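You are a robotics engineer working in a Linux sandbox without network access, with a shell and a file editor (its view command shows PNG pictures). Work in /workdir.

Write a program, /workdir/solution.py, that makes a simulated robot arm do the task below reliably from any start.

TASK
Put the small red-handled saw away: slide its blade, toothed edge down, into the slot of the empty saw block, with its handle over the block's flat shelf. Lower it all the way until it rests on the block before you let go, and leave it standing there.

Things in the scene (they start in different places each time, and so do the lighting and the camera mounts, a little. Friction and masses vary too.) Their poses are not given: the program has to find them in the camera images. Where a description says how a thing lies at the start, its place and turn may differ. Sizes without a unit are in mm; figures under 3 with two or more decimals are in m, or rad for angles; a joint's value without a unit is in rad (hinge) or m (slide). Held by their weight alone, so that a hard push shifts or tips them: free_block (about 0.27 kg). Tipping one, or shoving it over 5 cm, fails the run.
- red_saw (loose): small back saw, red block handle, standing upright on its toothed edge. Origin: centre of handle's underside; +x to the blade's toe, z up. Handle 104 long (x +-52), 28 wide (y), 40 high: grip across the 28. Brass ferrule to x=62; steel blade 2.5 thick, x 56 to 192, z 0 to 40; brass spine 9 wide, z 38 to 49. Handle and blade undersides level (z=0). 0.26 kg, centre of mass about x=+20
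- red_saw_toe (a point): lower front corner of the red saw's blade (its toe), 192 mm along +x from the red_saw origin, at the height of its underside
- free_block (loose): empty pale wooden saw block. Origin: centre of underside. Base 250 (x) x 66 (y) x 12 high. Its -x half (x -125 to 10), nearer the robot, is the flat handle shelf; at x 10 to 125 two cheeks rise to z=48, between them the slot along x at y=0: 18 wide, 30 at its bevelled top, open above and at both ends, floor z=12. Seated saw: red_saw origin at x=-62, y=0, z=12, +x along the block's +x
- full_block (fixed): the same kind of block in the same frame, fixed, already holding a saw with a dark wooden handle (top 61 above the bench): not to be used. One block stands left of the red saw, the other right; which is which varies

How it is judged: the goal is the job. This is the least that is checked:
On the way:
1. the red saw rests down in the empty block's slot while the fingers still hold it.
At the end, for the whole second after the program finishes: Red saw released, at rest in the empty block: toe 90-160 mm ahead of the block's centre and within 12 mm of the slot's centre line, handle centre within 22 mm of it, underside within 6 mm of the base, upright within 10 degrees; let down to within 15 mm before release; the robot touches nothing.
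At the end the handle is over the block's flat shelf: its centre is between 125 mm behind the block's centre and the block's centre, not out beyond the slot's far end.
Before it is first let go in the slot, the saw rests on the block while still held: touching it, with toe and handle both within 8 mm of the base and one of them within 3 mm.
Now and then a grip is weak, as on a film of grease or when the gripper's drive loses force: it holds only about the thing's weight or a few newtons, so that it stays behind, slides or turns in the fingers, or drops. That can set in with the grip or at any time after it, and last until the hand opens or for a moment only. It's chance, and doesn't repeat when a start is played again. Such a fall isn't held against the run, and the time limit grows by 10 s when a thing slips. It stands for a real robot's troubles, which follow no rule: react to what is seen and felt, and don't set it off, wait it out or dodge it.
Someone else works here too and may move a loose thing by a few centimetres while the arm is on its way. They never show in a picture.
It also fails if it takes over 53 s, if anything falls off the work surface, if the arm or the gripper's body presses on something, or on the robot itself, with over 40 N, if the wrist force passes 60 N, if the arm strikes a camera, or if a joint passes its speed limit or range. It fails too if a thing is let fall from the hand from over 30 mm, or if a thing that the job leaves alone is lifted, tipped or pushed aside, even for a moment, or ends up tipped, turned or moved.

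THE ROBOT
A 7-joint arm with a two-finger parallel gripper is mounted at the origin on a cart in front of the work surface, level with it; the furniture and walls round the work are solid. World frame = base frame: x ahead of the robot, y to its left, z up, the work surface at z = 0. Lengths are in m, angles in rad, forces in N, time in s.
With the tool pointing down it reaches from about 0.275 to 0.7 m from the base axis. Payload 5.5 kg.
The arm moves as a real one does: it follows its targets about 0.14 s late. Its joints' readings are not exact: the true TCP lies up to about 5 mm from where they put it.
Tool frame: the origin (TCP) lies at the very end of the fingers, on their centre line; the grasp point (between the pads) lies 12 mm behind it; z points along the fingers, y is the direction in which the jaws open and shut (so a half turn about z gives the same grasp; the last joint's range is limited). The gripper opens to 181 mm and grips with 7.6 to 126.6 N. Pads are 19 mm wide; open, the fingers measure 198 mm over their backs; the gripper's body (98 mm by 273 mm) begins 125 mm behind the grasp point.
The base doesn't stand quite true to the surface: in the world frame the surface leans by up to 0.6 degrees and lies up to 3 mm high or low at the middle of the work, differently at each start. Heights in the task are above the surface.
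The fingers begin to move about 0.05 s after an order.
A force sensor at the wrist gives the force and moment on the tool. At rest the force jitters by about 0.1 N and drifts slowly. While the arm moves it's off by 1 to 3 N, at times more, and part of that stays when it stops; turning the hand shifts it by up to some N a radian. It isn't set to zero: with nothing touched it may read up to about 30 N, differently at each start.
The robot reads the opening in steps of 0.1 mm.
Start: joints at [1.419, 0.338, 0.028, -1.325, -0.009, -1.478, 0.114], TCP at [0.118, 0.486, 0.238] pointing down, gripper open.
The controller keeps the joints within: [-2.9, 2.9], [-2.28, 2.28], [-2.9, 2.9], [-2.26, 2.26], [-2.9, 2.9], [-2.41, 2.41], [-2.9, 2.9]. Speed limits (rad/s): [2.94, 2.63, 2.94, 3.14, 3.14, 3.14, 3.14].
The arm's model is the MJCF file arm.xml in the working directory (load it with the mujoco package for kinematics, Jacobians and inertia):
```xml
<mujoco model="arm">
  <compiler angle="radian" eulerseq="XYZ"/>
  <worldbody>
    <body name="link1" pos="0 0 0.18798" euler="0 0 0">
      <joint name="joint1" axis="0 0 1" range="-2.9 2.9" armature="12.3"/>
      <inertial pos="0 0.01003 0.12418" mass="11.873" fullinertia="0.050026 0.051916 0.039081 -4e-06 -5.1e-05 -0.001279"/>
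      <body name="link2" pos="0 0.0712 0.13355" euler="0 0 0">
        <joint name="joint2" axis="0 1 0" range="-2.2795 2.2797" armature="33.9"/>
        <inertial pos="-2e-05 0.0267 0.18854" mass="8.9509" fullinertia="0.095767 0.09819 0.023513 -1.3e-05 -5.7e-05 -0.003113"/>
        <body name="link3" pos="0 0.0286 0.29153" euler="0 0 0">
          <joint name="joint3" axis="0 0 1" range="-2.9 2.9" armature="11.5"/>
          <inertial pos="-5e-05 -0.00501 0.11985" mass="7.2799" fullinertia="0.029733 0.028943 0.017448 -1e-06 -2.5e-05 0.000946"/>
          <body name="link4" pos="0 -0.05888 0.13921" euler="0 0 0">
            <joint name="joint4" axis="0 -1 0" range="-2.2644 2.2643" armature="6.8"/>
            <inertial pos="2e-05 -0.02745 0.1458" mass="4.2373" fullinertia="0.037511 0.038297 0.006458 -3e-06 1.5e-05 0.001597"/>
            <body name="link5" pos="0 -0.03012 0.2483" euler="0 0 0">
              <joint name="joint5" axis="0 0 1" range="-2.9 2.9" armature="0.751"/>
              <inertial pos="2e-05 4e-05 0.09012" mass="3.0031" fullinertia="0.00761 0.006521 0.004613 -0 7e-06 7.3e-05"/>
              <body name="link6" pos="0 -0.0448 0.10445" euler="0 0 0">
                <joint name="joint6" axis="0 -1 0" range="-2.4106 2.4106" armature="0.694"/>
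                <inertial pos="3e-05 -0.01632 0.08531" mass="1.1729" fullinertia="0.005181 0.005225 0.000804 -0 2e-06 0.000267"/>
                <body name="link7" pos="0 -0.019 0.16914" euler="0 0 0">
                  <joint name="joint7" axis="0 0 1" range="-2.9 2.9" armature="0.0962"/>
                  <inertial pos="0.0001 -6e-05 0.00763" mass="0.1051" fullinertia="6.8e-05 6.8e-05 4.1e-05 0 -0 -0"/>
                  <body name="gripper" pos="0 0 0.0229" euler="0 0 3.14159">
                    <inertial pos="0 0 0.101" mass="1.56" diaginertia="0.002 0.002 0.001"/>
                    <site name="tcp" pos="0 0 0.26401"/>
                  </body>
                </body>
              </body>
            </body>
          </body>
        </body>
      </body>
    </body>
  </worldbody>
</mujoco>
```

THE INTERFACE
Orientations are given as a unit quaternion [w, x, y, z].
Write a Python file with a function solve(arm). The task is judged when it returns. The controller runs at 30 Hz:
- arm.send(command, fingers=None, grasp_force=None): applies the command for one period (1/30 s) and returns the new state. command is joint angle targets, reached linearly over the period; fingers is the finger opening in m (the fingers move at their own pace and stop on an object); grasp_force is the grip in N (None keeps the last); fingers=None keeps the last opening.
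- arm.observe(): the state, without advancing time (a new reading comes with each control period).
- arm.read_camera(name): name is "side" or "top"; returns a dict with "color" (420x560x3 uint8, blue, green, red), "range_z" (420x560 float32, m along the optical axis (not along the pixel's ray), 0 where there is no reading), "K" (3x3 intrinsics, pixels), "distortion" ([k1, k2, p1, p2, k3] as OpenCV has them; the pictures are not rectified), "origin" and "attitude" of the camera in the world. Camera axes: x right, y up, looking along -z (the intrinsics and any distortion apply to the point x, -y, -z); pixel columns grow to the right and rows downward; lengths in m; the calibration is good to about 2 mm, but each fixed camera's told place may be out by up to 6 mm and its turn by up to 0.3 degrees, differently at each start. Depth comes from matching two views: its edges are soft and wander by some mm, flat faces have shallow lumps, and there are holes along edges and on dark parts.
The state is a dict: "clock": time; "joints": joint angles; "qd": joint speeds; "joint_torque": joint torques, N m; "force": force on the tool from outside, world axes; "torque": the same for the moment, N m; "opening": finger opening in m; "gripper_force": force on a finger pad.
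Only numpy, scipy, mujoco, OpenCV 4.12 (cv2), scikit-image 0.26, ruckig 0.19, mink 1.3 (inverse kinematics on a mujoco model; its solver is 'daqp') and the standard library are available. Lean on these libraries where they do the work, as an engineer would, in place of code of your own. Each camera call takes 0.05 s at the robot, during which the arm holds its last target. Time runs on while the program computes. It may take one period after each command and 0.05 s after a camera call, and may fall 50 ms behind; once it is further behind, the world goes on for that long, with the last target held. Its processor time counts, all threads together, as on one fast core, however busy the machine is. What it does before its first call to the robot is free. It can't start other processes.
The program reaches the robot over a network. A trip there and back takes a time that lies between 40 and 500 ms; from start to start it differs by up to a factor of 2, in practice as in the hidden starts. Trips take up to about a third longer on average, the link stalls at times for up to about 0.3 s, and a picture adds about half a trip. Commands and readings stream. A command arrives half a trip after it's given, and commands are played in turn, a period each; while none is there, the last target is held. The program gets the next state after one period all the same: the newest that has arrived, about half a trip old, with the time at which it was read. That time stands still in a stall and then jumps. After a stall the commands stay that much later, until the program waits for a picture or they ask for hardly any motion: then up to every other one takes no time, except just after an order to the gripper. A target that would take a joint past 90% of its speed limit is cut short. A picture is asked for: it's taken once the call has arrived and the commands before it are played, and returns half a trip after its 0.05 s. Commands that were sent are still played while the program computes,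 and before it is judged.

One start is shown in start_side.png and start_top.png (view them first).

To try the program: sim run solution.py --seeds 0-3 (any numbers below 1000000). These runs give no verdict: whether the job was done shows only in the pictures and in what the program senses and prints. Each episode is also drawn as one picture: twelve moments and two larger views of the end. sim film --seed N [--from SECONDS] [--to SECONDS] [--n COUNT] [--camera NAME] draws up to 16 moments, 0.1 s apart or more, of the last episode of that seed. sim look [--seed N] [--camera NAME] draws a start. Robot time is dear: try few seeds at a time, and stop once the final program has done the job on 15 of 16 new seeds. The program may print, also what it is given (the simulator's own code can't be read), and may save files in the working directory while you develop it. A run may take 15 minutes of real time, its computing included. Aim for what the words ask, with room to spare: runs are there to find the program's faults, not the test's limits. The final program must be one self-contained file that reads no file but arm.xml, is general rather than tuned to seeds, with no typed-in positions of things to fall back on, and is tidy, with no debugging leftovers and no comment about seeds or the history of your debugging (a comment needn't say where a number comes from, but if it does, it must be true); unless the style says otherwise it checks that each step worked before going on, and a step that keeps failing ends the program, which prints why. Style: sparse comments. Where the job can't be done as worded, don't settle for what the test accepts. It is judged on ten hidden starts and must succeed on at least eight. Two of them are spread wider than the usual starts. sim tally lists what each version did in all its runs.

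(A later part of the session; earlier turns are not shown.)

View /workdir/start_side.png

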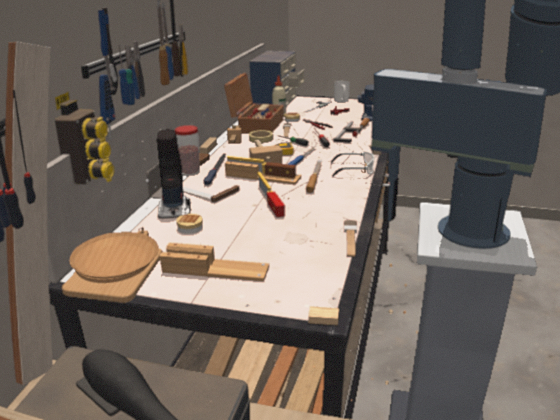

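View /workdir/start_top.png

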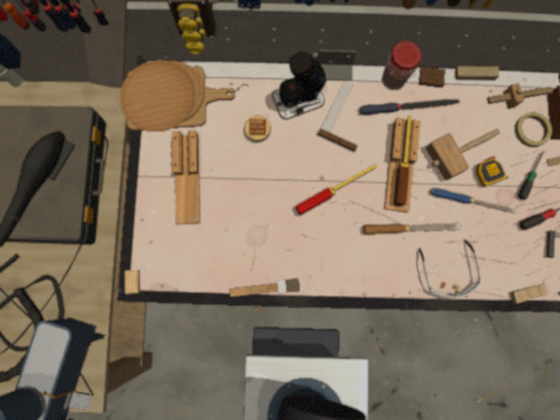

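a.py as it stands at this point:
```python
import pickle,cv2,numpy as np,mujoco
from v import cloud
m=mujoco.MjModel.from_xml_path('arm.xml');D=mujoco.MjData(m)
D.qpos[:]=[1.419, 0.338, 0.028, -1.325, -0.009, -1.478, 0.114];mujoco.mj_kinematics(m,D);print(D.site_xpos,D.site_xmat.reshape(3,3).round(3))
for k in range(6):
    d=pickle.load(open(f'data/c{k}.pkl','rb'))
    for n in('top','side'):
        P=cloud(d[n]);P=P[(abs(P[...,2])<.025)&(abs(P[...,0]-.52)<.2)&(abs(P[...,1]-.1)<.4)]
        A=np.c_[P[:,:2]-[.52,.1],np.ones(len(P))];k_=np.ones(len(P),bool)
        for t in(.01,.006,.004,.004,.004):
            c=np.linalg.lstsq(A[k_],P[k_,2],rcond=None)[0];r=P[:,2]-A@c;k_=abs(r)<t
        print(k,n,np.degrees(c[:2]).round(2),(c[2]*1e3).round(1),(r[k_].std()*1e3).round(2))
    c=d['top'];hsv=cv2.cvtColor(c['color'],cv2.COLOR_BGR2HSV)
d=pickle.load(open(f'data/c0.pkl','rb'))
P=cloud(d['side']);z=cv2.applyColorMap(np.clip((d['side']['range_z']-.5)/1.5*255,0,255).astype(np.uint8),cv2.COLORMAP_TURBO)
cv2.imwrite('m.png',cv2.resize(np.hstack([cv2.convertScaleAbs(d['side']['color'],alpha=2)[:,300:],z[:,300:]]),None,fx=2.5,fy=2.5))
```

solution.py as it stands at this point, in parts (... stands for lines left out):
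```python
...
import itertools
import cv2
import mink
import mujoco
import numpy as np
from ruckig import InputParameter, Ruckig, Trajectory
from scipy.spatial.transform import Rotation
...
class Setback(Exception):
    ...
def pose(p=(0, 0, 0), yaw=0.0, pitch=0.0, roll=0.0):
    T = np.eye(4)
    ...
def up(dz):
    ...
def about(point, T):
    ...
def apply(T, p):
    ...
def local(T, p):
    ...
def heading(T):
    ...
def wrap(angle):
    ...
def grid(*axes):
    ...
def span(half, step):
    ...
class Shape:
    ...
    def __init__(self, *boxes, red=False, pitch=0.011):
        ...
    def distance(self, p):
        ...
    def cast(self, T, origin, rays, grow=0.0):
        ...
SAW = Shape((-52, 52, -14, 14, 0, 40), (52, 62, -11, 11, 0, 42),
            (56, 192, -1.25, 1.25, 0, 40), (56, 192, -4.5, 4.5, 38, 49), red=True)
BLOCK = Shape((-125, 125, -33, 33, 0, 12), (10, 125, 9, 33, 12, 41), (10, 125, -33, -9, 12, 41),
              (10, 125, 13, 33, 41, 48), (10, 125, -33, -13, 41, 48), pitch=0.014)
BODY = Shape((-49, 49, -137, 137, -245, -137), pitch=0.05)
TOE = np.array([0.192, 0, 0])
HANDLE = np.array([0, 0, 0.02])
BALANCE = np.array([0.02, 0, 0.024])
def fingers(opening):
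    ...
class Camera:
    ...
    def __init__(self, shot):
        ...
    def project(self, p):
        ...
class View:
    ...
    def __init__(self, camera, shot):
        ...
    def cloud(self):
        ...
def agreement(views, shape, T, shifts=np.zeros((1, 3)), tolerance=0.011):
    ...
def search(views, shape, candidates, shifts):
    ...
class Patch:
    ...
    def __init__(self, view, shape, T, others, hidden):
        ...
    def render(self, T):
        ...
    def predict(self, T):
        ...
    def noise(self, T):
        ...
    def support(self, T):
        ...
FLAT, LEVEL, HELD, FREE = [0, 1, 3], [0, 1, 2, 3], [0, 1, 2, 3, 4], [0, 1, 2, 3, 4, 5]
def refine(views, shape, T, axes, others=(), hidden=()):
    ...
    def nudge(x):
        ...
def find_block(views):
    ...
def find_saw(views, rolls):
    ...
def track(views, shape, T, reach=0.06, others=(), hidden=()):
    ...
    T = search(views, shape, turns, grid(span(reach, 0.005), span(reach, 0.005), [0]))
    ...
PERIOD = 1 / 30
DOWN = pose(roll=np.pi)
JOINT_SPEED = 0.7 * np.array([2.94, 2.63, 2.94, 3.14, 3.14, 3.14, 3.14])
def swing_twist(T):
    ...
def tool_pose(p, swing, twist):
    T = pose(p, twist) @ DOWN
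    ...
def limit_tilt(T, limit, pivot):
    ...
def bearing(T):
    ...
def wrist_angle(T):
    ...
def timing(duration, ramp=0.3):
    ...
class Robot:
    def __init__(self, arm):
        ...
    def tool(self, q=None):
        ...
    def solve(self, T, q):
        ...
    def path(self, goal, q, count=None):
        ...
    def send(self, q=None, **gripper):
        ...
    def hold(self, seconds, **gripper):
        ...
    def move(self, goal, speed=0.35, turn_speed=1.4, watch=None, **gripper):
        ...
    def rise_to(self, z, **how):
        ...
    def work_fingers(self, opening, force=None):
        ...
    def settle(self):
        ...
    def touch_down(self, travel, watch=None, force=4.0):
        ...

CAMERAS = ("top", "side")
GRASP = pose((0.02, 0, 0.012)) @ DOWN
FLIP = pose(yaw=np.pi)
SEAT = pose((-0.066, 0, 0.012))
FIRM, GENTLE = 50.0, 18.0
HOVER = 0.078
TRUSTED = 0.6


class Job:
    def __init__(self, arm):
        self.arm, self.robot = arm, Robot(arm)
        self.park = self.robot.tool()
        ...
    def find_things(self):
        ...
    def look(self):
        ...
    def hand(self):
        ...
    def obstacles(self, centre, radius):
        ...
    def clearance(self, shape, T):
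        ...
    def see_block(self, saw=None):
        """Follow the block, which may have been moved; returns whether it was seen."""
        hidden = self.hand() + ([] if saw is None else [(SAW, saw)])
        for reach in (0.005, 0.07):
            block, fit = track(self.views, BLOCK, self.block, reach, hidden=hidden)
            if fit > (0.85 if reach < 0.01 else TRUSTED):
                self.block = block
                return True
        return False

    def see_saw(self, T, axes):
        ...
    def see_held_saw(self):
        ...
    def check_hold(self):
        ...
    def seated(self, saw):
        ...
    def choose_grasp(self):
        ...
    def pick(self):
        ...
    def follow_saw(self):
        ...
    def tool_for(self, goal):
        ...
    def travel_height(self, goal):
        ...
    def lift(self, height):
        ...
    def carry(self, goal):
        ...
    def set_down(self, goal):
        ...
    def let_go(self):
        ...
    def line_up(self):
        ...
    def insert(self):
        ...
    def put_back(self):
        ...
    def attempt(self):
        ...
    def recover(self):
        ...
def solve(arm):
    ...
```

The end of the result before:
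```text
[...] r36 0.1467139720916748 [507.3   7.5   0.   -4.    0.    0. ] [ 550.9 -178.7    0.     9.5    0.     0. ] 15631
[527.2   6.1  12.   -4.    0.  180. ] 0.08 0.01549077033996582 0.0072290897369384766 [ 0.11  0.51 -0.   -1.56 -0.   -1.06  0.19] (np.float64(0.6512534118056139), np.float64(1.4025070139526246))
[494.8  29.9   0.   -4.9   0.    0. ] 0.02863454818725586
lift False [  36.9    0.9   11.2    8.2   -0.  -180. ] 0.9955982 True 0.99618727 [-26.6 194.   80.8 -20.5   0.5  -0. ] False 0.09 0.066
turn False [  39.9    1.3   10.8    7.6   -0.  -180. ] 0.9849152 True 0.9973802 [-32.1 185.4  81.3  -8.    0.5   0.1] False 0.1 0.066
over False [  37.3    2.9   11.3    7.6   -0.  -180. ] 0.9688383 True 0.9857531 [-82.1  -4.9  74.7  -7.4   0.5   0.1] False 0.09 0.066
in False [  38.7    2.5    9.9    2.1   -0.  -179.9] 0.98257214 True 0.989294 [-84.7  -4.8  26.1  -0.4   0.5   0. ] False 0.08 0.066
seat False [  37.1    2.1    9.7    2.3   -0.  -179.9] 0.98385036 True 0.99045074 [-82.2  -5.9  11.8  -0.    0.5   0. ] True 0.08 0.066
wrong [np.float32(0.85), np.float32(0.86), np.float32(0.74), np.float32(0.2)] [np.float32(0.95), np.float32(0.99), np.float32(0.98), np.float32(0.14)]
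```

```bash
cd /workdir; python - <<'E'
s=open('p2.py').read()
s=s.replace("TRUSTED = 0.6","TRUSTED = 0.82")
s=s.replace('''        for reach in (0.005, 0.07):
            block, fit = track(self.views, BLOCK, self.block, reach, hidden=hidden)
            if fit > (0.85 if reach < 0.01 else TRUSTED):
                self.block = block
                return True
        return False
''','''        block, fit = refine(self.views, BLOCK, self.block, FLAT, hidden=hidden)
        moved, moved_fit = track(self.views, BLOCK, self.block, 0.07, hidden=hidden)
        if max(fit, moved_fit) < TRUSTED:
            return False
        self.block = moved if moved_fit > fit + 0.005 else block
        return True
''')
open('p2.py','w').write(s)
E
cat > mk.sh <<'E'
cat p1.py p2.py > solution.py; cat solution.py dbg.py > dev.py
E
sh mk.sh; sim run dev.py --seeds 2-7
```

```text
seed 2: ran (19.97 s, 0.41 s of it while the program computed)
  peaks (forces smoothed over 0.04 s; joint_speed as a share of its limit): {'wrist_N': 5.11, 'joint_speed': 0.49}; upsets: ['red_saw was moved 19 mm at 2.6 s']
  printed:
      0.0 find_things=None fits [1. 1. 1. 1.] rel [605.4  81.8   0.  105.8   0.    0. ] blk [523.5 362.9  -2.9] grip None op 180.8 gf 0 fz -7.6
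      3.8 follow_saw=None fits [0.98] rel [621.   72.1   0.  105.6   0.    0. ] blk [523.5 362.9  -2.9] grip None op 80.0 gf 0 fz -7.3
      5.0 follow_saw=None fits [0.98] rel [621.   72.1   0.  105.6   0.    0. ] blk [523.5 362.9  -2.9] grip None op 80.0 gf 0 fz -7.5
      6.9 pick=None fits [0.98] rel [621.   72.1   0.  105.6   0.    0. ] blk [523.5 362.9  -2.9] grip [20.  0. 12.  0.  0.] op 27.7 gf 50 fz -5.9
      8.6 see_held_saw=False fits [0.96 0.97] rel [ 122.5 -282.4   66.1  108.2   -0.    -0. ] blk [523.5 362.9  -2.9] grip [20.4 10.9 11.9  0.3 -0. ] op 27.7 gf 50 fz -10.5
      8.6 see_block=True fits [1. 1.] rel [ 125.4 -282.2   66.1  108.8   -0.    -0. ] blk [523.7 364.   -3.5] grip [20.4 10.9 11.9  0.3 -0. ] op 27.7 gf 50 fz -10.5
     11.6 see_held_saw=False fits [0.97 0.97] rel [-54.1  16.4  66.9  -0.2   0.    0. ] blk [523.7 364.   -3.5] grip [ 8.6 -5.4 11.   0.5 -0. ] op 27.7 gf 50 fz -10.8
     11.6 see_block=True fits [1. 1.] rel [-54.8  15.3  66.9   0.1   0.    0. ] blk [524.3 364.7  -3.8] grip [ 8.6 -5.4 11.   0.5 -0. ] op 27.7 gf 50 fz -10.8
     12.9 see_held_saw=False fits [0.98 0.98] rel [-67.5   2.7  67.2  -0.2   0.    0. ] blk [524.3 364.7  -3.8] grip [10.  -8.1  9.7  0.8 -0. ] op 27.7 gf 50 fz -10.5
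     12.9 see_block=True fits [1. 1.] rel [-67.5   2.1  67.2   0.1   0.    0. ] blk [524.3 365.   -4.1] grip [10.  -8.1  9.7  0.8 -0. ] op 27.7 gf 50 fz -10.5
     15.5 set_down=True fits [] rel [457.2 371.9  67.2  -4.    0.    0. ] blk [524.3 365.   -4.1] grip [10.  -8.1  9.7  0.8 -0. ] op 28.0 gf 18 fz -5.8
     16.3 see_held_saw=False fits [0.99 0.99] rel [-65.9  -2.1   9.6   0.1  -0.    0. ] blk [524.3 365.   -4.1] grip [ 9.8 -6.1 17.6  0.6 -0. ] op 28.0 gf 18 fz -9.0
     16.3 see_block=True fits [1. 1.] rel [-65.9  -1.8   9.6  -0.1  -0.    0. ] blk [524.3 365.   -3.8] grip [ 9.8 -6.1 17.6  0.6 -0. ] op 28.0 gf 18 fz -9.0
     18.5 attempt=None fits [1.   1.   0.99] rel [459.1 367.3  10.3  -3.7   0.1   0. ] blk [524.3 365.   -3.8] grip None op 53.9 gf 0 fz -7.8
    The saw stands in the block.
    data/d91548.pkl
seed 3: ran (20.07 s, 0.6 s of it while the program computed)
  peaks (forces smoothed over 0.04 s; joint_speed as a share of its limit): {'wrist_N': 33.75, 'joint_speed': 0.28}; upsets: ['red_saw was moved 25 mm at 2.4 s']
  printed:
      0.0 find_things=None fits [1.   1.   0.98 0.99] rel [507.3   7.5   0.   -4.    0.    0. ] blk [ 550.9 -178.7    9.5] grip None op 180.8 gf 0 fz 0.5
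      3.9 follow_saw=None fits [0.99] rel [495.3  29.2   0.   -5.4   0.    0. ] blk [ 550.9 -178.7    9.5] grip None op 80.0 gf 0 fz 0.2
      5.3 follow_saw=None fits [0.99] rel [496.1  29.5   0.   -5.    0.    0. ] blk [ 550.9 -178.7    9.5] grip None op 80.0 gf 0 fz 0.0
      7.3 pick=None fits [0.99] rel [496.1  29.5   0.   -5.    0.    0. ] blk [ 550.9 -178.7    9.5] grip [20.  0. 12.  0.  0.] op 27.8 gf 50 fz 0.6
      9.1 see_held_saw=False fits [0.98 0.98] rel [-20.4 212.5  65.5 -14.7  -0.    0. ] blk [ 550.9 -178.7    9.5] grip [20.1  2.  12.5  0.2  0. ] op 27.7 gf 50 fz -3.1
      9.1 see_block=True fits [0.99 0.99] rel [-18.1 212.3  65.5 -15.3  -0.    0. ] blk [ 550.7 -178.3   10.1] grip [20.1  2.  12.5  0.2  0. ] op 27.7 gf 50 fz -3.1
     11.5 see_held_saw=False fits [0.96 0.97] rel [-64.9  -1.6  67.6   0.1  -0.   -0. ] blk [ 550.7 -178.3   10.1] grip [19.   3.6 10.9  0.2 -0. ] op 27.7 gf 50 fz -3.0
     11.5 see_block=True fits [0.99 0.99] rel [-66.3  -3.8  67.6   0.3  -0.   -0. ] blk [ 551.7 -176.2    9.8] grip [19.   3.6 10.9  0.2 -0. ] op 27.7 gf 50 fz -3.0
     15.3 set_down=True fits [] rel [ 487.  -191.2   67.6   10.1   -0.    -0. ] blk [ 551.7 -176.2    9.8] grip [19.   3.6 10.9  0.2 -0. ] op 28.0 gf 18 fz 16.1
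     16.2 see_held_saw=False fits [0.96 0.97] rel [-64.9   0.8  11.6   0.1  -0.   -0. ] blk [ 551.7 -176.2    9.8] grip [17.9  2.8 11.4  0.1 -0. ] op 28.0 gf 18 fz 30.8
     16.2 see_block=True fits [0.99 0.99] rel [-64.7   0.7  11.6   1.3  -0.   -0. ] blk [ 551.7 -177.5    8.6] grip [17.9  2.8 11.4  0.1 -0. ] op 28.0 gf 18 fz 30.8
     18.6 attempt=None fits [0.99 0.99 0.97] rel [ 484.4 -187.1   13.2    9.7   -0.1    0. ] blk [ 551.7 -177.5    8.6] grip None op 53.9 gf 0 fz 0.3
    The saw stands in the block.
    data/d96639.pkl
seed 4: ran (19.57 s, 0.46 s of it while the program computed)
  peaks (forces smoothed over 0.04 s; joint_speed as a share of its limit): {'wrist_N': 35.37, 'joint_speed': 0.34}
  printed:
      0.0 find_things=None fits [1.   1.   0.99 0.99] rel [ 591.4 -104.2    0.    70.8    0.     0. ] blk [644.3 311.8  -3.7] grip None op 180.8 gf 0 fz -1.9
      4.3 follow_saw=None fits [0.94] rel [ 594.6 -104.5    0.    72.4    0.     0. ] blk [644.3 311.8  -3.7] grip None op 80.0 gf 0 fz -1.7
      6.4 pick=None fits [0.94] rel [ 594.6 -104.5    0.    72.4    0.     0. ] blk [644.3 311.8  -3.7] grip [20.  0. 12.  0.  0.] op 27.7 gf 50 fz -0.7
      8.3 see_held_saw=False fits [0.97 0.97] rel [ -20.3 -421.9   80.9   76.4    0.    -0. ] blk [644.3 311.8  -3.7] grip [22.6  2.8 13.7 -0.2  0. ] op 27.7 gf 50 fz -5.1
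      8.3 see_block=True fits [0.99 0.99] rel [ -21.8 -422.6   80.9   76.1    0.    -0. ] blk [643.8 312.7  -3.5] grip [22.6  2.8 13.7 -0.2  0. ] op 27.7 gf 50 fz -5.1
     11.6 see_held_saw=False fits [0.97 0.97] rel [-59.9   2.7  85.7  -0.9  -0.   -0. ] blk [643.8 312.7  -3.5] grip [16.5  0.3 10.5  0.7  0. ] op 27.7 gf 50 fz -4.8
     11.6 see_block=True fits [0.99 0.99] rel [-59.    0.5  85.7  -0.5  -0.   -0. ] blk [643.  314.6  -3.9] grip [16.5  0.3 10.5  0.7  0. ] op 27.7 gf 50 fz -4.8
     14.9 set_down=True fits [] rel [584.2 319.   85.7  -4.4  -0.   -0. ] blk [643.  314.6  -3.9] grip [16.5  0.3 10.5  0.7  0. ] op 28.0 gf 18 fz 10.3
     15.8 see_held_saw=False fits [0.98 0.98] rel [-67.6   2.4   9.7  -0.3  -0.    0. ] blk [643.  314.6  -3.9] grip [18.1 -2.  16.2  1.   0. ] op 28.0 gf 18 fz 32.7
     15.8 see_block=True fits [0.98 0.98] rel [-68.    2.2   9.7   0.2  -0.    0. ] blk [643.4 314.2  -4.3] grip [18.1 -2.  16.2  1.   0. ] op 28.0 gf 18 fz 32.7
     18.1 attempt=None fits [0.98 0.98 0.99] rel [574.8 321.5  10.6  -4.3   0.4   0. ] blk [643.4 314.2  -4.3] grip None op 53.9 gf 0 fz -1.7
    The saw stands in the block.
    data/d109011.pkl
seed 5: ran (20.16 s, 0.47 s of it while the program computed)
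  peaks (forces smoothed over 0.04 s; joint_speed as a share of its limit): {'wrist_N': 26.16, 'joint_speed': 0.51}
  printed:
      0.0 find_things=None fits [1.   1.   0.98 0.97] rel [480.6 140.4   0.  -82.4   0.    0. ] blk [ 561.4 -125.     1.7] grip None op 180.8 gf 0 fz -1.2
      4.1 follow_saw=None fits [0.98] rel [481.4 140.7   0.  -83.    0.    0. ] blk [ 561.4 -125.     1.7] grip None op 80.0 gf 0 fz -1.1
      6.2 pick=None fits [0.98] rel [481.4 140.7   0.  -83.    0.    0. ] blk [ 561.4 -125.     1.7] grip [20.  0. 12.  0.  0.] op 27.7 gf 50 fz 1.3
      8.0 see_held_saw=False fits [0.99 0.99] rel [-69.4 267.3  61.9 -85.2  -0.   -0. ] blk [ 561.4 -125.     1.7] grip [19.1 -2.4 16.1  0.5 -0. ] op 27.7 gf 50 fz -4.7
      8.0 see_block=True fits [0.99 0.99] rel [-66.8 267.9  61.9 -85.5  -0.   -0. ] blk [ 560.4 -125.2    2.1] grip [19.1 -2.4 16.1  0.5 -0. ] op 27.7 gf 50 fz -4.7
     11.1 see_held_saw=False fits [0.97 0.97] rel [-60.7  -4.7  69.5  -0.   -0.    0. ] blk [ 560.4 -125.2    2.1] grip [13.8  2.3 12.5  0.5 -0. ] op 27.7 gf 50 fz -4.2
     11.1 see_block=True fits [0.99 0.99] rel [-60.1  -5.7  69.5   0.8  -0.    0. ] blk [ 559.9 -125.1    1.2] grip [13.8  2.3 12.5  0.5 -0. ] op 27.7 gf 50 fz -4.2
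     15.1 set_down=True fits [] rel [ 499.9 -132.1   69.5    2.    -0.     0. ] blk [ 559.9 -125.1    1.2] grip [13.8  2.3 12.5  0.5 -0. ] op 28.0 gf 18 fz 13.9
     16.1 see_held_saw=False fits [0.98 0.98] rel [-68.   -0.1   7.3   0.5   0.   -0. ] blk [ 559.9 -125.1    1.2] grip [15.7  2.3 16.8  0.1 -0. ] op 28.0 gf 18 fz 23.9
     16.1 see_block=True fits [0.99 0.99] rel [-67.7   0.9   7.3  -0.8   0.   -0. ] blk [ 559.6 -124.7    2.4] grip [15.7  2.3 16.8  0.1 -0. ] op 28.0 gf 18 fz 23.9
     18.6 attempt=None fits [0.99 0.99 0.99] rel [ 491.1 -127.3    9.5    1.2   -0.6   -0. ] blk [ 559.6 -124.7    2.4] grip None op 53.9 gf 0 fz -1.2
    The saw stands in the block.
    data/d95242.pkl
seed 6: ran (19.21 s, 0.43 s of it while the program computed)
  peaks (forces smoothed over 0.04 s; joint_speed as a share of its limit): {'wrist_N': 27.56, 'joint_speed': 0.4}
  printed:
      0.0 find_things=None fits [1.   0.99 1.   0.99] rel [429.9 -79.5   0.   70.7   0.    0. ] blk [615.9 178.6   4.5] grip None op 180.8 gf 0 fz 0.8
      4.0 follow_saw=None fits [0.99] rel [427.8 -80.5   0.   70.9   0.    0. ] blk [615.9 178.6   4.5] grip None op 80.0 gf 0 fz 0.4
      6.0 pick=None fits [0.99] rel [427.8 -80.5   0.   70.9   0.    0. ] blk [615.9 178.6   4.5] grip [20.  0. 12.  0.  0.] op 27.7 gf 50 fz 0.9
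      7.8 see_held_saw=False fits [0.99 0.99] rel [-205.1 -246.6   66.2   66.8    0.    -0. ] blk [615.9 178.6   4.5] grip [21.7  3.5 11.8 -0.4 -0. ] op 27.7 gf 50 fz -2.3
      7.8 see_block=True fits [1. 1.] rel [-204.4 -247.5   66.2   67.3    0.    -0. ] blk [617.3 178.    4. ] grip [21.7  3.5 11.8 -0.4 -0. ] op 27.7 gf 50 fz -2.3
     10.6 see_held_saw=False fits [0.97 0.97] rel [-62.    3.8  68.3  -0.9   0.    0. ] blk [617.3 178.    4. ] grip [17.7 -0.   9.5  0.5 -0. ] op 27.7 gf 50 fz -2.1
     10.6 see_block=True fits [0.99 0.99] rel [-61.7   4.1  68.3  -0.4   0.    0. ] blk [617.  177.1   3.6] grip [17.7 -0.   9.5  0.5 -0. ] op 27.7 gf 50 fz -2.1
     14.2 set_down=True fits [] rel [555.2 177.5  68.3   3.1   0.    0. ] blk [617.  177.1   3.6] grip [17.7 -0.   9.5  0.5 -0. ] op 28.0 gf 18 fz 15.1
     15.2 see_held_saw=False fits [0.99 0.99] rel [-66.    0.8  10.1   0.2  -0.    0. ] blk [617.  177.1   3.6] grip [17.7 -0.9 12.7  0.2 -0. ] op 28.0 gf 18 fz 28.1
     15.2 see_block=True fits [0.99 0.99] rel [-65.6   3.2  10.1  -1.1  -0.    0. ] blk [616.7 176.2   4.8] grip [17.7 -0.9 12.7  0.2 -0. ] op 28.0 gf 18 fz 28.1
     17.7 attempt=None fits [0.99 0.99 0.98] rel [551.7 174.3   9.2   3.1  -1.1   0. ] blk [616.7 176.2   4.8] grip None op 53.9 gf 0 fz -0.1
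    The saw stands in the block.
    data/d85778.pkl
seed 7: ran (17.32 s, 0.39 s of it while the program computed)
  peaks (forces smoothed over 0.04 s; joint_speed as a share of its limit): {'wrist_N': 28.17, 'joint_speed': 0.34}
  printed:
      0.0 find_things=None fits [1.   0.99 0.92 0.98] rel [425.8 -87.5   0.   19.9   0.    0. ] blk [ 596.5 -165.     0.2] grip None op 180.8 gf 0 fz 0.5
      3.6 follow_saw=None fits [0.96] rel [427.5 -88.1   0.   19.9   0.    0. ] blk [ 596.5 -165.     0.2] grip None op 80.0 gf 0 fz 0.3
      5.6 pick=None fits [0.96] rel [427.5 -88.1   0.   19.9   0.    0. ] blk [ 596.5 -165.     0.2] grip [20.  0. 12.  0.  0.] op 27.7 gf 50 fz 1.8
      7.2 see_held_saw=False fits [0.97 0.98] rel [-168.2   75.5   65.4   20.7    0.    -0. ] blk [ 596.5 -165.     0.2] grip [20.3  1.8 12.6 -1.   0. ] op 27.7 gf 50 fz -2.0
      7.2 see_block=True fits [0.99 0.99] rel [-165.4   79.    65.4   19.9    0.    -0. ] blk [ 594.7 -166.2    1. ] grip [20.3  1.8 12.6 -1.   0. ] op 27.7 gf 50 fz -2.0
      9.1 see_held_saw=False fits [0.97 0.97] rel [-67.7  -0.2  67.3  -0.2  -0.    0. ] blk [ 594.7 -166.2    1. ] grip [22.   2.  11.3 -0.7  0. ] op 27.7 gf 50 fz -2.7
      9.1 see_block=True fits [0.98 0.98] rel [-69.   -2.3  67.3   0.4  -0.    0. ] blk [ 596.1 -164.8    0.5] grip [22.   2.  11.3 -0.7  0. ] op 27.7 gf 50 fz -2.7
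     13.0 set_down=True fits [] rel [ 527.1 -167.6   67.3    0.8   -0.     0. ] blk [ 596.1 -164.8    0.5] grip [22.   2.  11.3 -0.7  0. ] op 28.0 gf 18 fz 20.7
     13.7 see_held_saw=False fits [0.99 0.99] rel [-63.4   2.4   9.9  -1.6   0.    0. ] blk [ 596.1 -164.8    0.5] grip [19.3  0.2 12.8  0.9 -0. ] op 28.0 gf 18 fz 27.6
     13.7 see_block=True fits [0.98 0.98] rel [-62.1   4.3   9.9  -2.5   0.    0. ] blk [ 594.9 -165.8    1.3] grip [19.3  0.2 12.8  0.9 -0. ] op 28.0 gf 18 fz 27.6
     15.9 attempt=None fits [0.98 0.98 0.96] rel [ 535.1 -163.8    8.9   -1.1   -1.5    0. ] blk [ 594.9 -165.8    1.3] grip None op 53.9 gf 0 fz 0.4
    The saw stands in the block.
    data/d106652.pkl
seed 2 drawn, picture: /workdir/pics/film_15_2.png
seed 3 drawn, picture: /workdir/pics/film_15_3.png
seed 4 drawn, picture: /workdir/pics/film_15_4.png
seed 5 drawn, picture: /workdir/pics/film_15_5.png
seed 6 drawn, picture: /workdir/pics/film_15_6.png
seed 7 drawn, picture: /workdir/pics/film_15_7.png
6 run
```

```bash
cd /workdir; cat > l2.py <<'E'
import pickle,sys
from solution import *
np.set_printoptions(suppress=True,linewidth=200,precision=2)
class A:
    def observe(s):return {'joints':np.zeros(7)}
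R=Robot(A())
d=pickle.load(open(sys.argv[1],'rb'));a,b=map(float,sys.argv[2:4]);st=int(sys.argv[4]) if len(sys.argv)>4 else 1
for q,k,s in d['log'][::st]:
    if a<=s['clock']<=b:print(round(s['clock'],2),round(R.tool(q)[2,3]*1e3,2),round(R.tool(s['joints'])[2,3]*1e3,2),s['force'],s['torque'],s['opening'],round(s['gripper_force'],1))
E
python l2.py data/d91548.pkl 14.6 16.6; echo;python l2.py data/d109011.pkl 14.4 16.2
```

View /workdir/pics/film_15_2.png

```text
14.62 33.68 34.82 [ -1.96  -2.39 -10.56] [ 0.13  0.01 -0.03] 0.027956 17.9
14.66 33.68 34.28 [ -1.48  -2.11 -10.46] [ 0.13 -0.   -0.02] 0.027956 17.9
14.69 33.68 33.94 [ -1.62  -2.63 -10.71] [ 0.12  0.   -0.02] 0.027956 17.9
14.72 33.68 33.78 [ -1.72  -2.79 -10.61] [ 0.13  0.   -0.02] 0.027956 17.9
14.77 33.68 33.74 [ -1.71  -2.62 -10.53] [ 0.13  0.   -0.01] 0.027956 17.9
14.79 33.68 33.73 [ -2.03  -2.93 -10.66] [ 0.12 -0.   -0.02] 0.027956 17.9
14.82 33.45 33.73 [ -1.94  -2.78 -10.68] [ 0.13 -0.   -0.03] 0.027956 17.9
14.86 33.22 33.72 [ -2.02  -2.48 -10.65] [ 0.12 -0.   -0.01] 0.027956 17.9
14.89 32.98 33.72 [ -2.01  -2.47 -10.71] [ 0.13  0.   -0.02] 0.027956 17.9
14.93 32.75 33.71 [ -1.97  -2.69 -10.78] [ 0.13 -0.   -0.02] 0.027956 17.9
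14.96 32.52 33.7 [ -2.02  -2.64 -10.66] [ 0.13  0.01 -0.01] 0.027956 17.9
14.99 32.28 33.69 [ -1.96  -2.76 -10.59] [ 0.13  0.   -0.02] 0.027956 17.9
15.03 32.05 33.68 [ -2.01  -2.62 -10.74] [ 0.12  0.   -0.03] 0.027956 17.9
15.05 31.82 33.67 [ -1.77  -2.58 -10.57] [ 0.11  0.   -0.01] 0.027956 17.9
15.08 31.58 33.64 [ -2.17  -2.64 -10.59] [ 0.11  0.01 -0.02] 0.027956 17.9
15.12 31.44 33.59 [ -2.    -2.54 -10.44] [ 0.12  0.   -0.02] 0.027956 17.9
15.16 31.39 33.52 [ -2.2   -2.41 -10.5 ] [ 0.11 -0.01 -0.01] 0.027956 17.9
15.19 31.32 33.44 [ -2.17  -2.63 -10.51] [ 0.12  0.   -0.01] 0.027956 17.9
15.22 31.24 33.28 [ -1.86  -2.68 -10.6 ] [ 0.11 -0.01 -0.03] 0.027956 17.9
15.26 31.08 33.04 [ -2.24  -2.44 -10.51] [ 0.12  0.   -0.01] 0.027956 17.9
15.29 30.84 32.73 [ -2.1   -2.75 -10.24] [ 0.11  0.01 -0.01] 0.027956 17.9
15.32 30.61 32.39 [ -1.99  -2.26 -10.15] [ 0.11  0.01 -0.03] 0.027956 17.9
15.36 30.38 32.07 [ -2.03  -2.24 -10.29] [ 0.12  0.01 -0.03] 0.027956 17.9
15.39 30.14 31.78 [-1.75 -2.4  -9.33] [ 0.14 -0.03  0.  ] 0.027956 18.1
15.43 29.91 31.56 [-1.82 -2.26 -5.71] [ 0.07  0.04 -0.02] 0.027956 17.7
15.46 31.17 31.45 [-1.81 -2.78 -5.79] [-0.01 -0.02 -0.03] 0.027956 17.7
15.49 31.17 31.39 [-2.2  -3.3  -5.14] [-0.17  0.07 -0.02] 0.027956 17.7
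15.53 31.17 31.35 [-2.36 -3.63 -5.41] [-0.23  0.12 -0.03] 0.027956 17.7
15.56 31.17 31.3 [-2.74 -3.49 -5.48] [-0.21  0.13 -0.02] 0.027956 17.7
15.59 31.17 31.22 [-2.49 -3.41 -5.25] [-0.2   0.11 -0.03] 0.027956 17.7
15.62 31.17 31.03 [-1.79 -3.36 -5.14] [-0.17 -0.05 -0.04] 0.027956 17.7
16.27 31.17 30.61 [-1.96 -2.4  -9.  ] [ 0.16  0.02 -0.03] 0.027956 17.7
16.36 31.17 30.62 [-1.77 -2.66 -8.67] [ 0.03 -0.07 -0.02] 0.027956 17.7
16.39 31.17 30.61 [-1.78 -3.01 -8.62] [ 0.02 -0.08 -0.02] 0.027956 17.7
16.43 31.17 30.62 [-1.54 -2.62 -8.59] [ 0.02 -0.07 -0.02] 0.027956 17.7
16.46 31.17 30.61 [-1.96 -2.58 -8.98] [ 0.01 -0.08 -0.03] 0.027956 17.7
16.49 31.17 30.62 [-1.69 -2.77 -8.87] [ 0.03 -0.07 -0.02] 0.027956 17.7
16.52 31.17 30.62 [-1.27 -2.19 -8.55] [ 0.19 -0.14 -0.01] 0.027956 17.7
16.56 31.17 30.62 [-1.92 -2.62 -7.23] [ 0.12 -0.02 -0.03] 0.028652 0.0
16.6 31.17 30.61 [-2.15 -2.51 -7.25] [ 0.13 -0.02 -0.02] 0.033872 0.0

14.41 26.33 28.24 [-5.36  3.36 -4.82] [ 0.11  0.16 -0.07] 0.027956 18.0
14.44 26.09 27.93 [-5.35  3.15 -4.68] [ 0.13  0.17 -0.07] 0.027956 18.0
14.47 25.86 27.62 [-5.62  3.12 -4.39] [ 0.13  0.18 -0.07] 0.027956 18.0
14.52 25.63 27.29 [-5.77  3.34 -4.59] [ 0.13  0.17 -0.06] 0.027956 18.0
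14.54 25.39 27.13 [-6.02  3.47 -4.76] [ 0.12  0.19 -0.07] 0.027956 18.0
14.58 25.16 26.91 [-5.52  3.46 -4.52] [ 0.12  0.17 -0.07] 0.027956 18.0
14.61 24.93 26.79 [-5.56  3.29 -4.52] [ 0.11  0.16 -0.07] 0.027956 18.0
14.65 24.69 26.61 [-5.77  3.48 -4.59] [ 0.12  0.16 -0.07] 0.027956 18.0
14.68 24.46 26.5 [-5.84  3.7  -4.7 ] [ 0.11  0.18 -0.06] 0.027956 18.0
14.71 24.3 26.34 [-5.82  3.55 -4.82] [ 0.12  0.17 -0.06] 0.027956 18.0
14.75 24.13 26.11 [-5.57  3.23 -4.77] [ 0.11  0.17 -0.07] 0.027956 18.0
14.78 23.91 25.9 [-5.67  3.07 -4.82] [ 0.11  0.17 -0.06] 0.027956 18.0
14.82 23.7 25.68 [-5.66  3.08 -4.87] [ 0.11  0.16 -0.07] 0.027956 18.0
14.84 23.48 25.51 [-5.49  3.34 -4.12] [ 0.11  0.18 -0.06] 0.027956 18.0
14.88 23.31 25.26 [-4.71  3.2  -1.31] [ 0.01  0.16 -0.06] 0.027956 18.0
14.91 23.07 25.2 [-7.2   2.73  7.49] [-0.11  0.83 -0.05] 0.027956 18.0
14.94 24.8 25.18 [-7.45  3.06 10.29] [-0.02  0.87 -0.06] 0.027956 18.0
14.97 24.8 25.19 [-7.25  3.13 10.76] [-0.02  0.87 -0.06] 0.027956 18.0
15.01 24.8 25.18 [-10.45   2.02  12.99] [-0.42  1.7  -0.06] 0.027956 18.0
15.05 24.8 25.18 [-10.23   1.73  12.77] [-0.42  1.71 -0.07] 0.027956 18.0
15.07 24.8 25.17 [-10.48   2.42  14.71] [-0.31  1.73 -0.03] 0.027956 18.0
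15.12 24.8 25.12 [-13.25   2.75  28.06] [-0.24  2.35 -0.06] 0.027956 18.0
15.79 24.8 25.09 [-14.57   2.53  32.66] [-0.24  2.67 -0.04] 0.027956 18.0
15.91 24.8 25.09 [-14.4    2.57  32.34] [-0.23  2.67 -0.04] 0.027956 18.0
15.94 24.8 25.09 [-14.43   2.31  32.63] [-0.23  2.66 -0.04] 0.027956 18.0
15.97 24.8 25.09 [-14.4    2.51  32.47] [-0.24  2.66 -0.03] 0.027956 18.0
16.01 24.8 25.09 [-14.33   2.42  32.45] [-0.23  2.66 -0.03] 0.027956 18.0
16.03 24.8 25.1 [-14.3    2.49  32.53] [-0.24  2.66 -0.04] 0.027956 18.0
16.07 24.8 25.09 [-14.66   2.02  32.65] [-0.38  2.75 -0.03] 0.027724 50.0
16.1 24.8 25.09 [-14.8    1.68  32.62] [-0.41  2.7  -0.03] 0.027724 50.0
16.13 24.8 24.78 [-8.37  1.75 -4.81] [-0.05  0.45 -0.08] 0.030276 0.0
16.17 24.8 24.82 [-5.75  3.22 -0.81] [ 0.11  0.11 -0.07] 0.035148 0.0
16.2 24.8 24.78 [-6.02  3.7  -1.36] [ 0.18  0.12 -0.07] 0.04118 0.0
```

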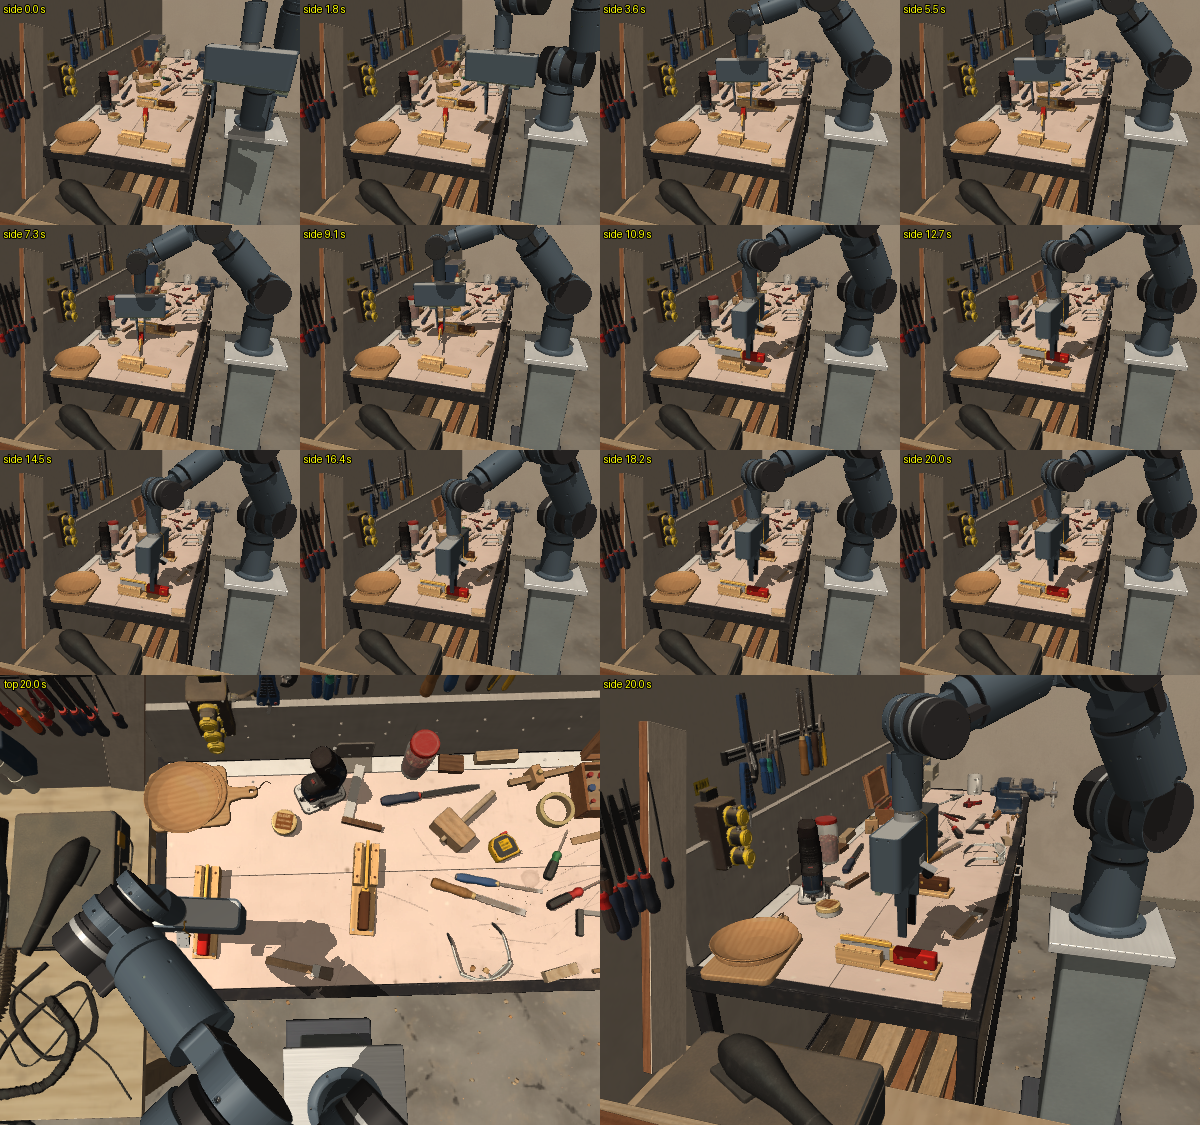

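```bash
cd /workdir; cat > l3.py <<'E'
import pickle,sys
from solution import *
np.set_printoptions(suppress=True,linewidth=200,precision=2)
class A:
    def __init__(s,d):s.d=d;s.i=-1
    def observe(s):return s.d['log'][0][2]
    def read_camera(s,n):s.i+=1;return s.d['shots'][s.i][3]
for f in sys.argv[1:]:
    d=pickle.load(open(f,'rb'));J=Job(A(d));R=J.robot;L=d['log']
    i=next(i for i,l in enumerate(L) if l[2]['gripper_force']>30)
    j=next(i for i,l in enumerate(L) if l[1].get('grasp_force')==18)
    f0=L[j][2]['force'][2];k=next(i for i in range(j+20,len(L)) if L[i][2]['force'][2]-f0>3)
    print(f,R.tool(L[i][2]['joints'])[2,3]*1e3,R.tool(L[k][2]['joints'])[2,3]*1e3,L[k][2]['clock']-L[j][2]['clock'],Rotation.from_matrix(R.bench[:3,:3]).as_rotvec(degrees=True))
E
python l3.py data/d{91548,96639,109011,95242,85778,106652}.pkl; python l2.py data/d91548.pkl 12.6 14.7 2
```

```text
data/d91548.pkl 12.121534398899177 27.61413413450795 2.1333 [ 0.57 -0.24  0.  ]
data/d96639.pkl 11.99180396993118 23.345382617039714 3.2667 [-0.05 -0.47 -0.  ]
data/d109011.pkl 11.988168168369302 26.269487173697655 2.8583 [-0.04  0.42  0.  ]
data/d95242.pkl 11.969348331795484 24.533983580918036 3.4499999999999993 [ 0.57  0.06 -0.  ]
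data/d85778.pkl 12.05626443299077 23.3343480612535 3.0333000000000006 [ 0.04  0.26 -0.  ]
data/d106652.pkl 11.973315360958416 23.07384932626163 3.4000000000000004 [ 0.45 -0.4   0.  ]
13.03 80.89 81.95 [ -2.05  -2.91 -10.15] [ 0.12  0.01 -0.03] 0.027724 49.9
13.09 80.58 81.94 [ -2.15  -2.75 -10.44] [ 0.11  0.   -0.02] 0.027724 49.9
13.16 79.98 81.93 [ -2.31  -2.82 -10.59] [ 0.11  0.01 -0.02] 0.027724 49.9
13.22 79.67 81.92 [ -2.1   -2.86 -10.42] [ 0.12  0.01 -0.03] 0.027724 49.9
13.29 79.65 81.84 [ -1.94  -2.66 -10.2 ] [ 0.1   0.01 -0.03] 0.027724 49.9
13.36 79.44 81.38 [ -2.03  -2.65 -10.37] [ 0.16  0.01 -0.02] 0.027724 49.9
13.43 78.67 80.65 [ -2.14  -3.07 -10.49] [ 0.13 -0.   -0.03] 0.027724 49.9
13.48 77.06 80.04 [ -2.13  -3.03 -10.5 ] [ 0.1  -0.01 -0.02] 0.027956 17.9
13.56 74.59 79.61 [ -2.11  -2.94 -10.55] [ 0.09 -0.   -0.03] 0.027956 17.9
13.62 71.31 79.46 [ -1.97  -2.86 -10.27] [ 0.11 -0.01 -0.02] 0.027956 17.9
13.69 67.53 79.1 [ -1.75  -2.76 -10.27] [ 0.11 -0.01 -0.01] 0.027956 17.9
13.76 63.58 78.11 [ -1.74  -2.95 -10.48] [ 0.12 -0.   -0.02] 0.027956 17.9
13.82 59.64 76.24 [ -1.7   -3.43 -10.32] [ 0.13  0.   -0.02] 0.027956 17.9
13.89 55.69 73.45 [-2.08 -2.56 -9.88] [ 0.11 -0.01 -0.01] 0.027956 17.9
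13.96 51.74 69.9 [ -1.91  -2.1  -10.09] [ 0.12 -0.01 -0.02] 0.027956 17.9
14.03 47.8 65.96 [ -2.38  -3.01 -10.55] [ 0.11  0.   -0.02] 0.027956 17.9
14.09 43.89 61.9 [ -1.11  -3.01 -10.24] [ 0.12 -0.01 -0.03] 0.027956 17.9
14.16 40.3 57.89 [-0.88 -2.89 -9.69] [ 0.11  0.02 -0.01] 0.027956 17.9
14.22 37.4 53.97 [ -2.29  -2.73 -10.67] [ 0.12  0.01 -0.03] 0.027956 17.9
14.29 35.36 50.1 [ -1.83  -2.35 -11.11] [ 0.13 -0.01 -0.04] 0.027956 17.9
14.36 34.19 46.26 [ -1.81  -3.08 -10.4 ] [ 0.13 -0.   -0.03] 0.027956 17.9
14.43 33.75 42.54 [ -1.5   -3.04 -10.63] [ 0.13  0.   -0.02] 0.027956 17.9
14.49 33.68 39.21 [ -1.43  -2.87 -10.7 ] [ 0.11 -0.   -0.02] 0.027956 17.9
14.56 33.68 36.57 [ -2.07  -2.4  -11.08] [ 0.11  0.   -0.04] 0.027956 17.9
14.62 33.68 34.82 [ -1.96  -2.39 -10.56] [ 0.13  0.01 -0.03] 0.027956 17.9
14.69 33.68 33.94 [ -1.62  -2.63 -10.71] [ 0.12  0.   -0.02] 0.027956 17.9
```

```bash
cd /workdir; cat > a.py <<'E'
import pickle,glob
from solution import *
np.set_printoptions(suppress=True,linewidth=200,precision=2)
class A:
    def __init__(s,d):s.d=d;s.i=-1
    def observe(s):return s.d['log'][0][2]
    def read_camera(s,n):s.i+=1;return s.d['shots'][s.i][3]
ims=[]
for f in sorted(glob.glob('data/d*.pkl')):
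    d=pickle.load(open(f,'rb'));J=Job(A(d));C=J.cameras[0]
    im=cv2.remap(d['shots'][0][3]['color'],*C.maps,cv2.INTER_LINEAR).astype(float);ratio=im[...,2]/np.maximum(im[...,:2].max(2),1)
    u,v,_=C.project(apply(J.saw,grid(span(.04,.01),[-.006,0,.006],[.04])));r=ratio[v.round().astype(int),u.round().astype(int)]
    p=apply(C.T,C.pixel_rays*J.views[0].depth[...,None]);dark=(p[...,2]>.045)&(p[...,2]<.06)&(im[...,2]<130)&(abs(p[...,0]-.5)<.15)&(abs(p[...,1]-.1)<.4)&(np.linalg.norm(p-J.saw[:3,3],axis=2)>.08)
    tall=J.clutter[J.clutter[:,2]>.11];print(f,np.percentile(r,[5,50]),np.percentile(ratio[dark],[50,95]),tall[np.argsort(tall[:,0])[:2]].ravel(),tall[:,2].max())
    g=np.mgrid[-70:210:.5,-30:30:.5].transpose(2,1,0)/1000
    u,v,_=C.project(apply(J.saw,np.dstack([g,np.full(g.shape[:2],.04)])));ims.append(cv2.remap(im.astype(np.uint8),u.astype(np.float32),v.astype(np.float32),cv2.INTER_CUBIC))
cv2.imwrite('m.png',cv2.resize(np.vstack(ims),None,fx=1.5,fy=1.5))
E
python a.py
```

View /workdir/m.png

```text
data/d106652.pkl [5.92 7.12] [1.77 1.92] [0.83 0.04 0.21 0.83 0.05 0.22] 0.29967727170927927
data/d109011.pkl [5.4  6.03] [1.75 1.82] [0.83 0.04 0.21 0.83 0.03 0.21] 0.2997518778906856
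data/d85778.pkl [2.45 2.93] [1.4  1.46] [0.83 0.04 0.22 0.83 0.04 0.21] 0.2999268455637838
data/d91548.pkl [2.47 6.  ] [1.75 1.86] [0.84 0.04 0.21 0.84 0.04 0.22] 0.2999886752046157
data/d95242.pkl [5.8  6.93] [1.76 1.86] [0.83 0.02 0.15 0.83 0.04 0.21] 0.29992716936262687
data/d96639.pkl [5.03 5.83] [1.71 1.8 ] [0.83 0.04 0.22 0.83 0.04 0.23] 0.29997155257749086
```

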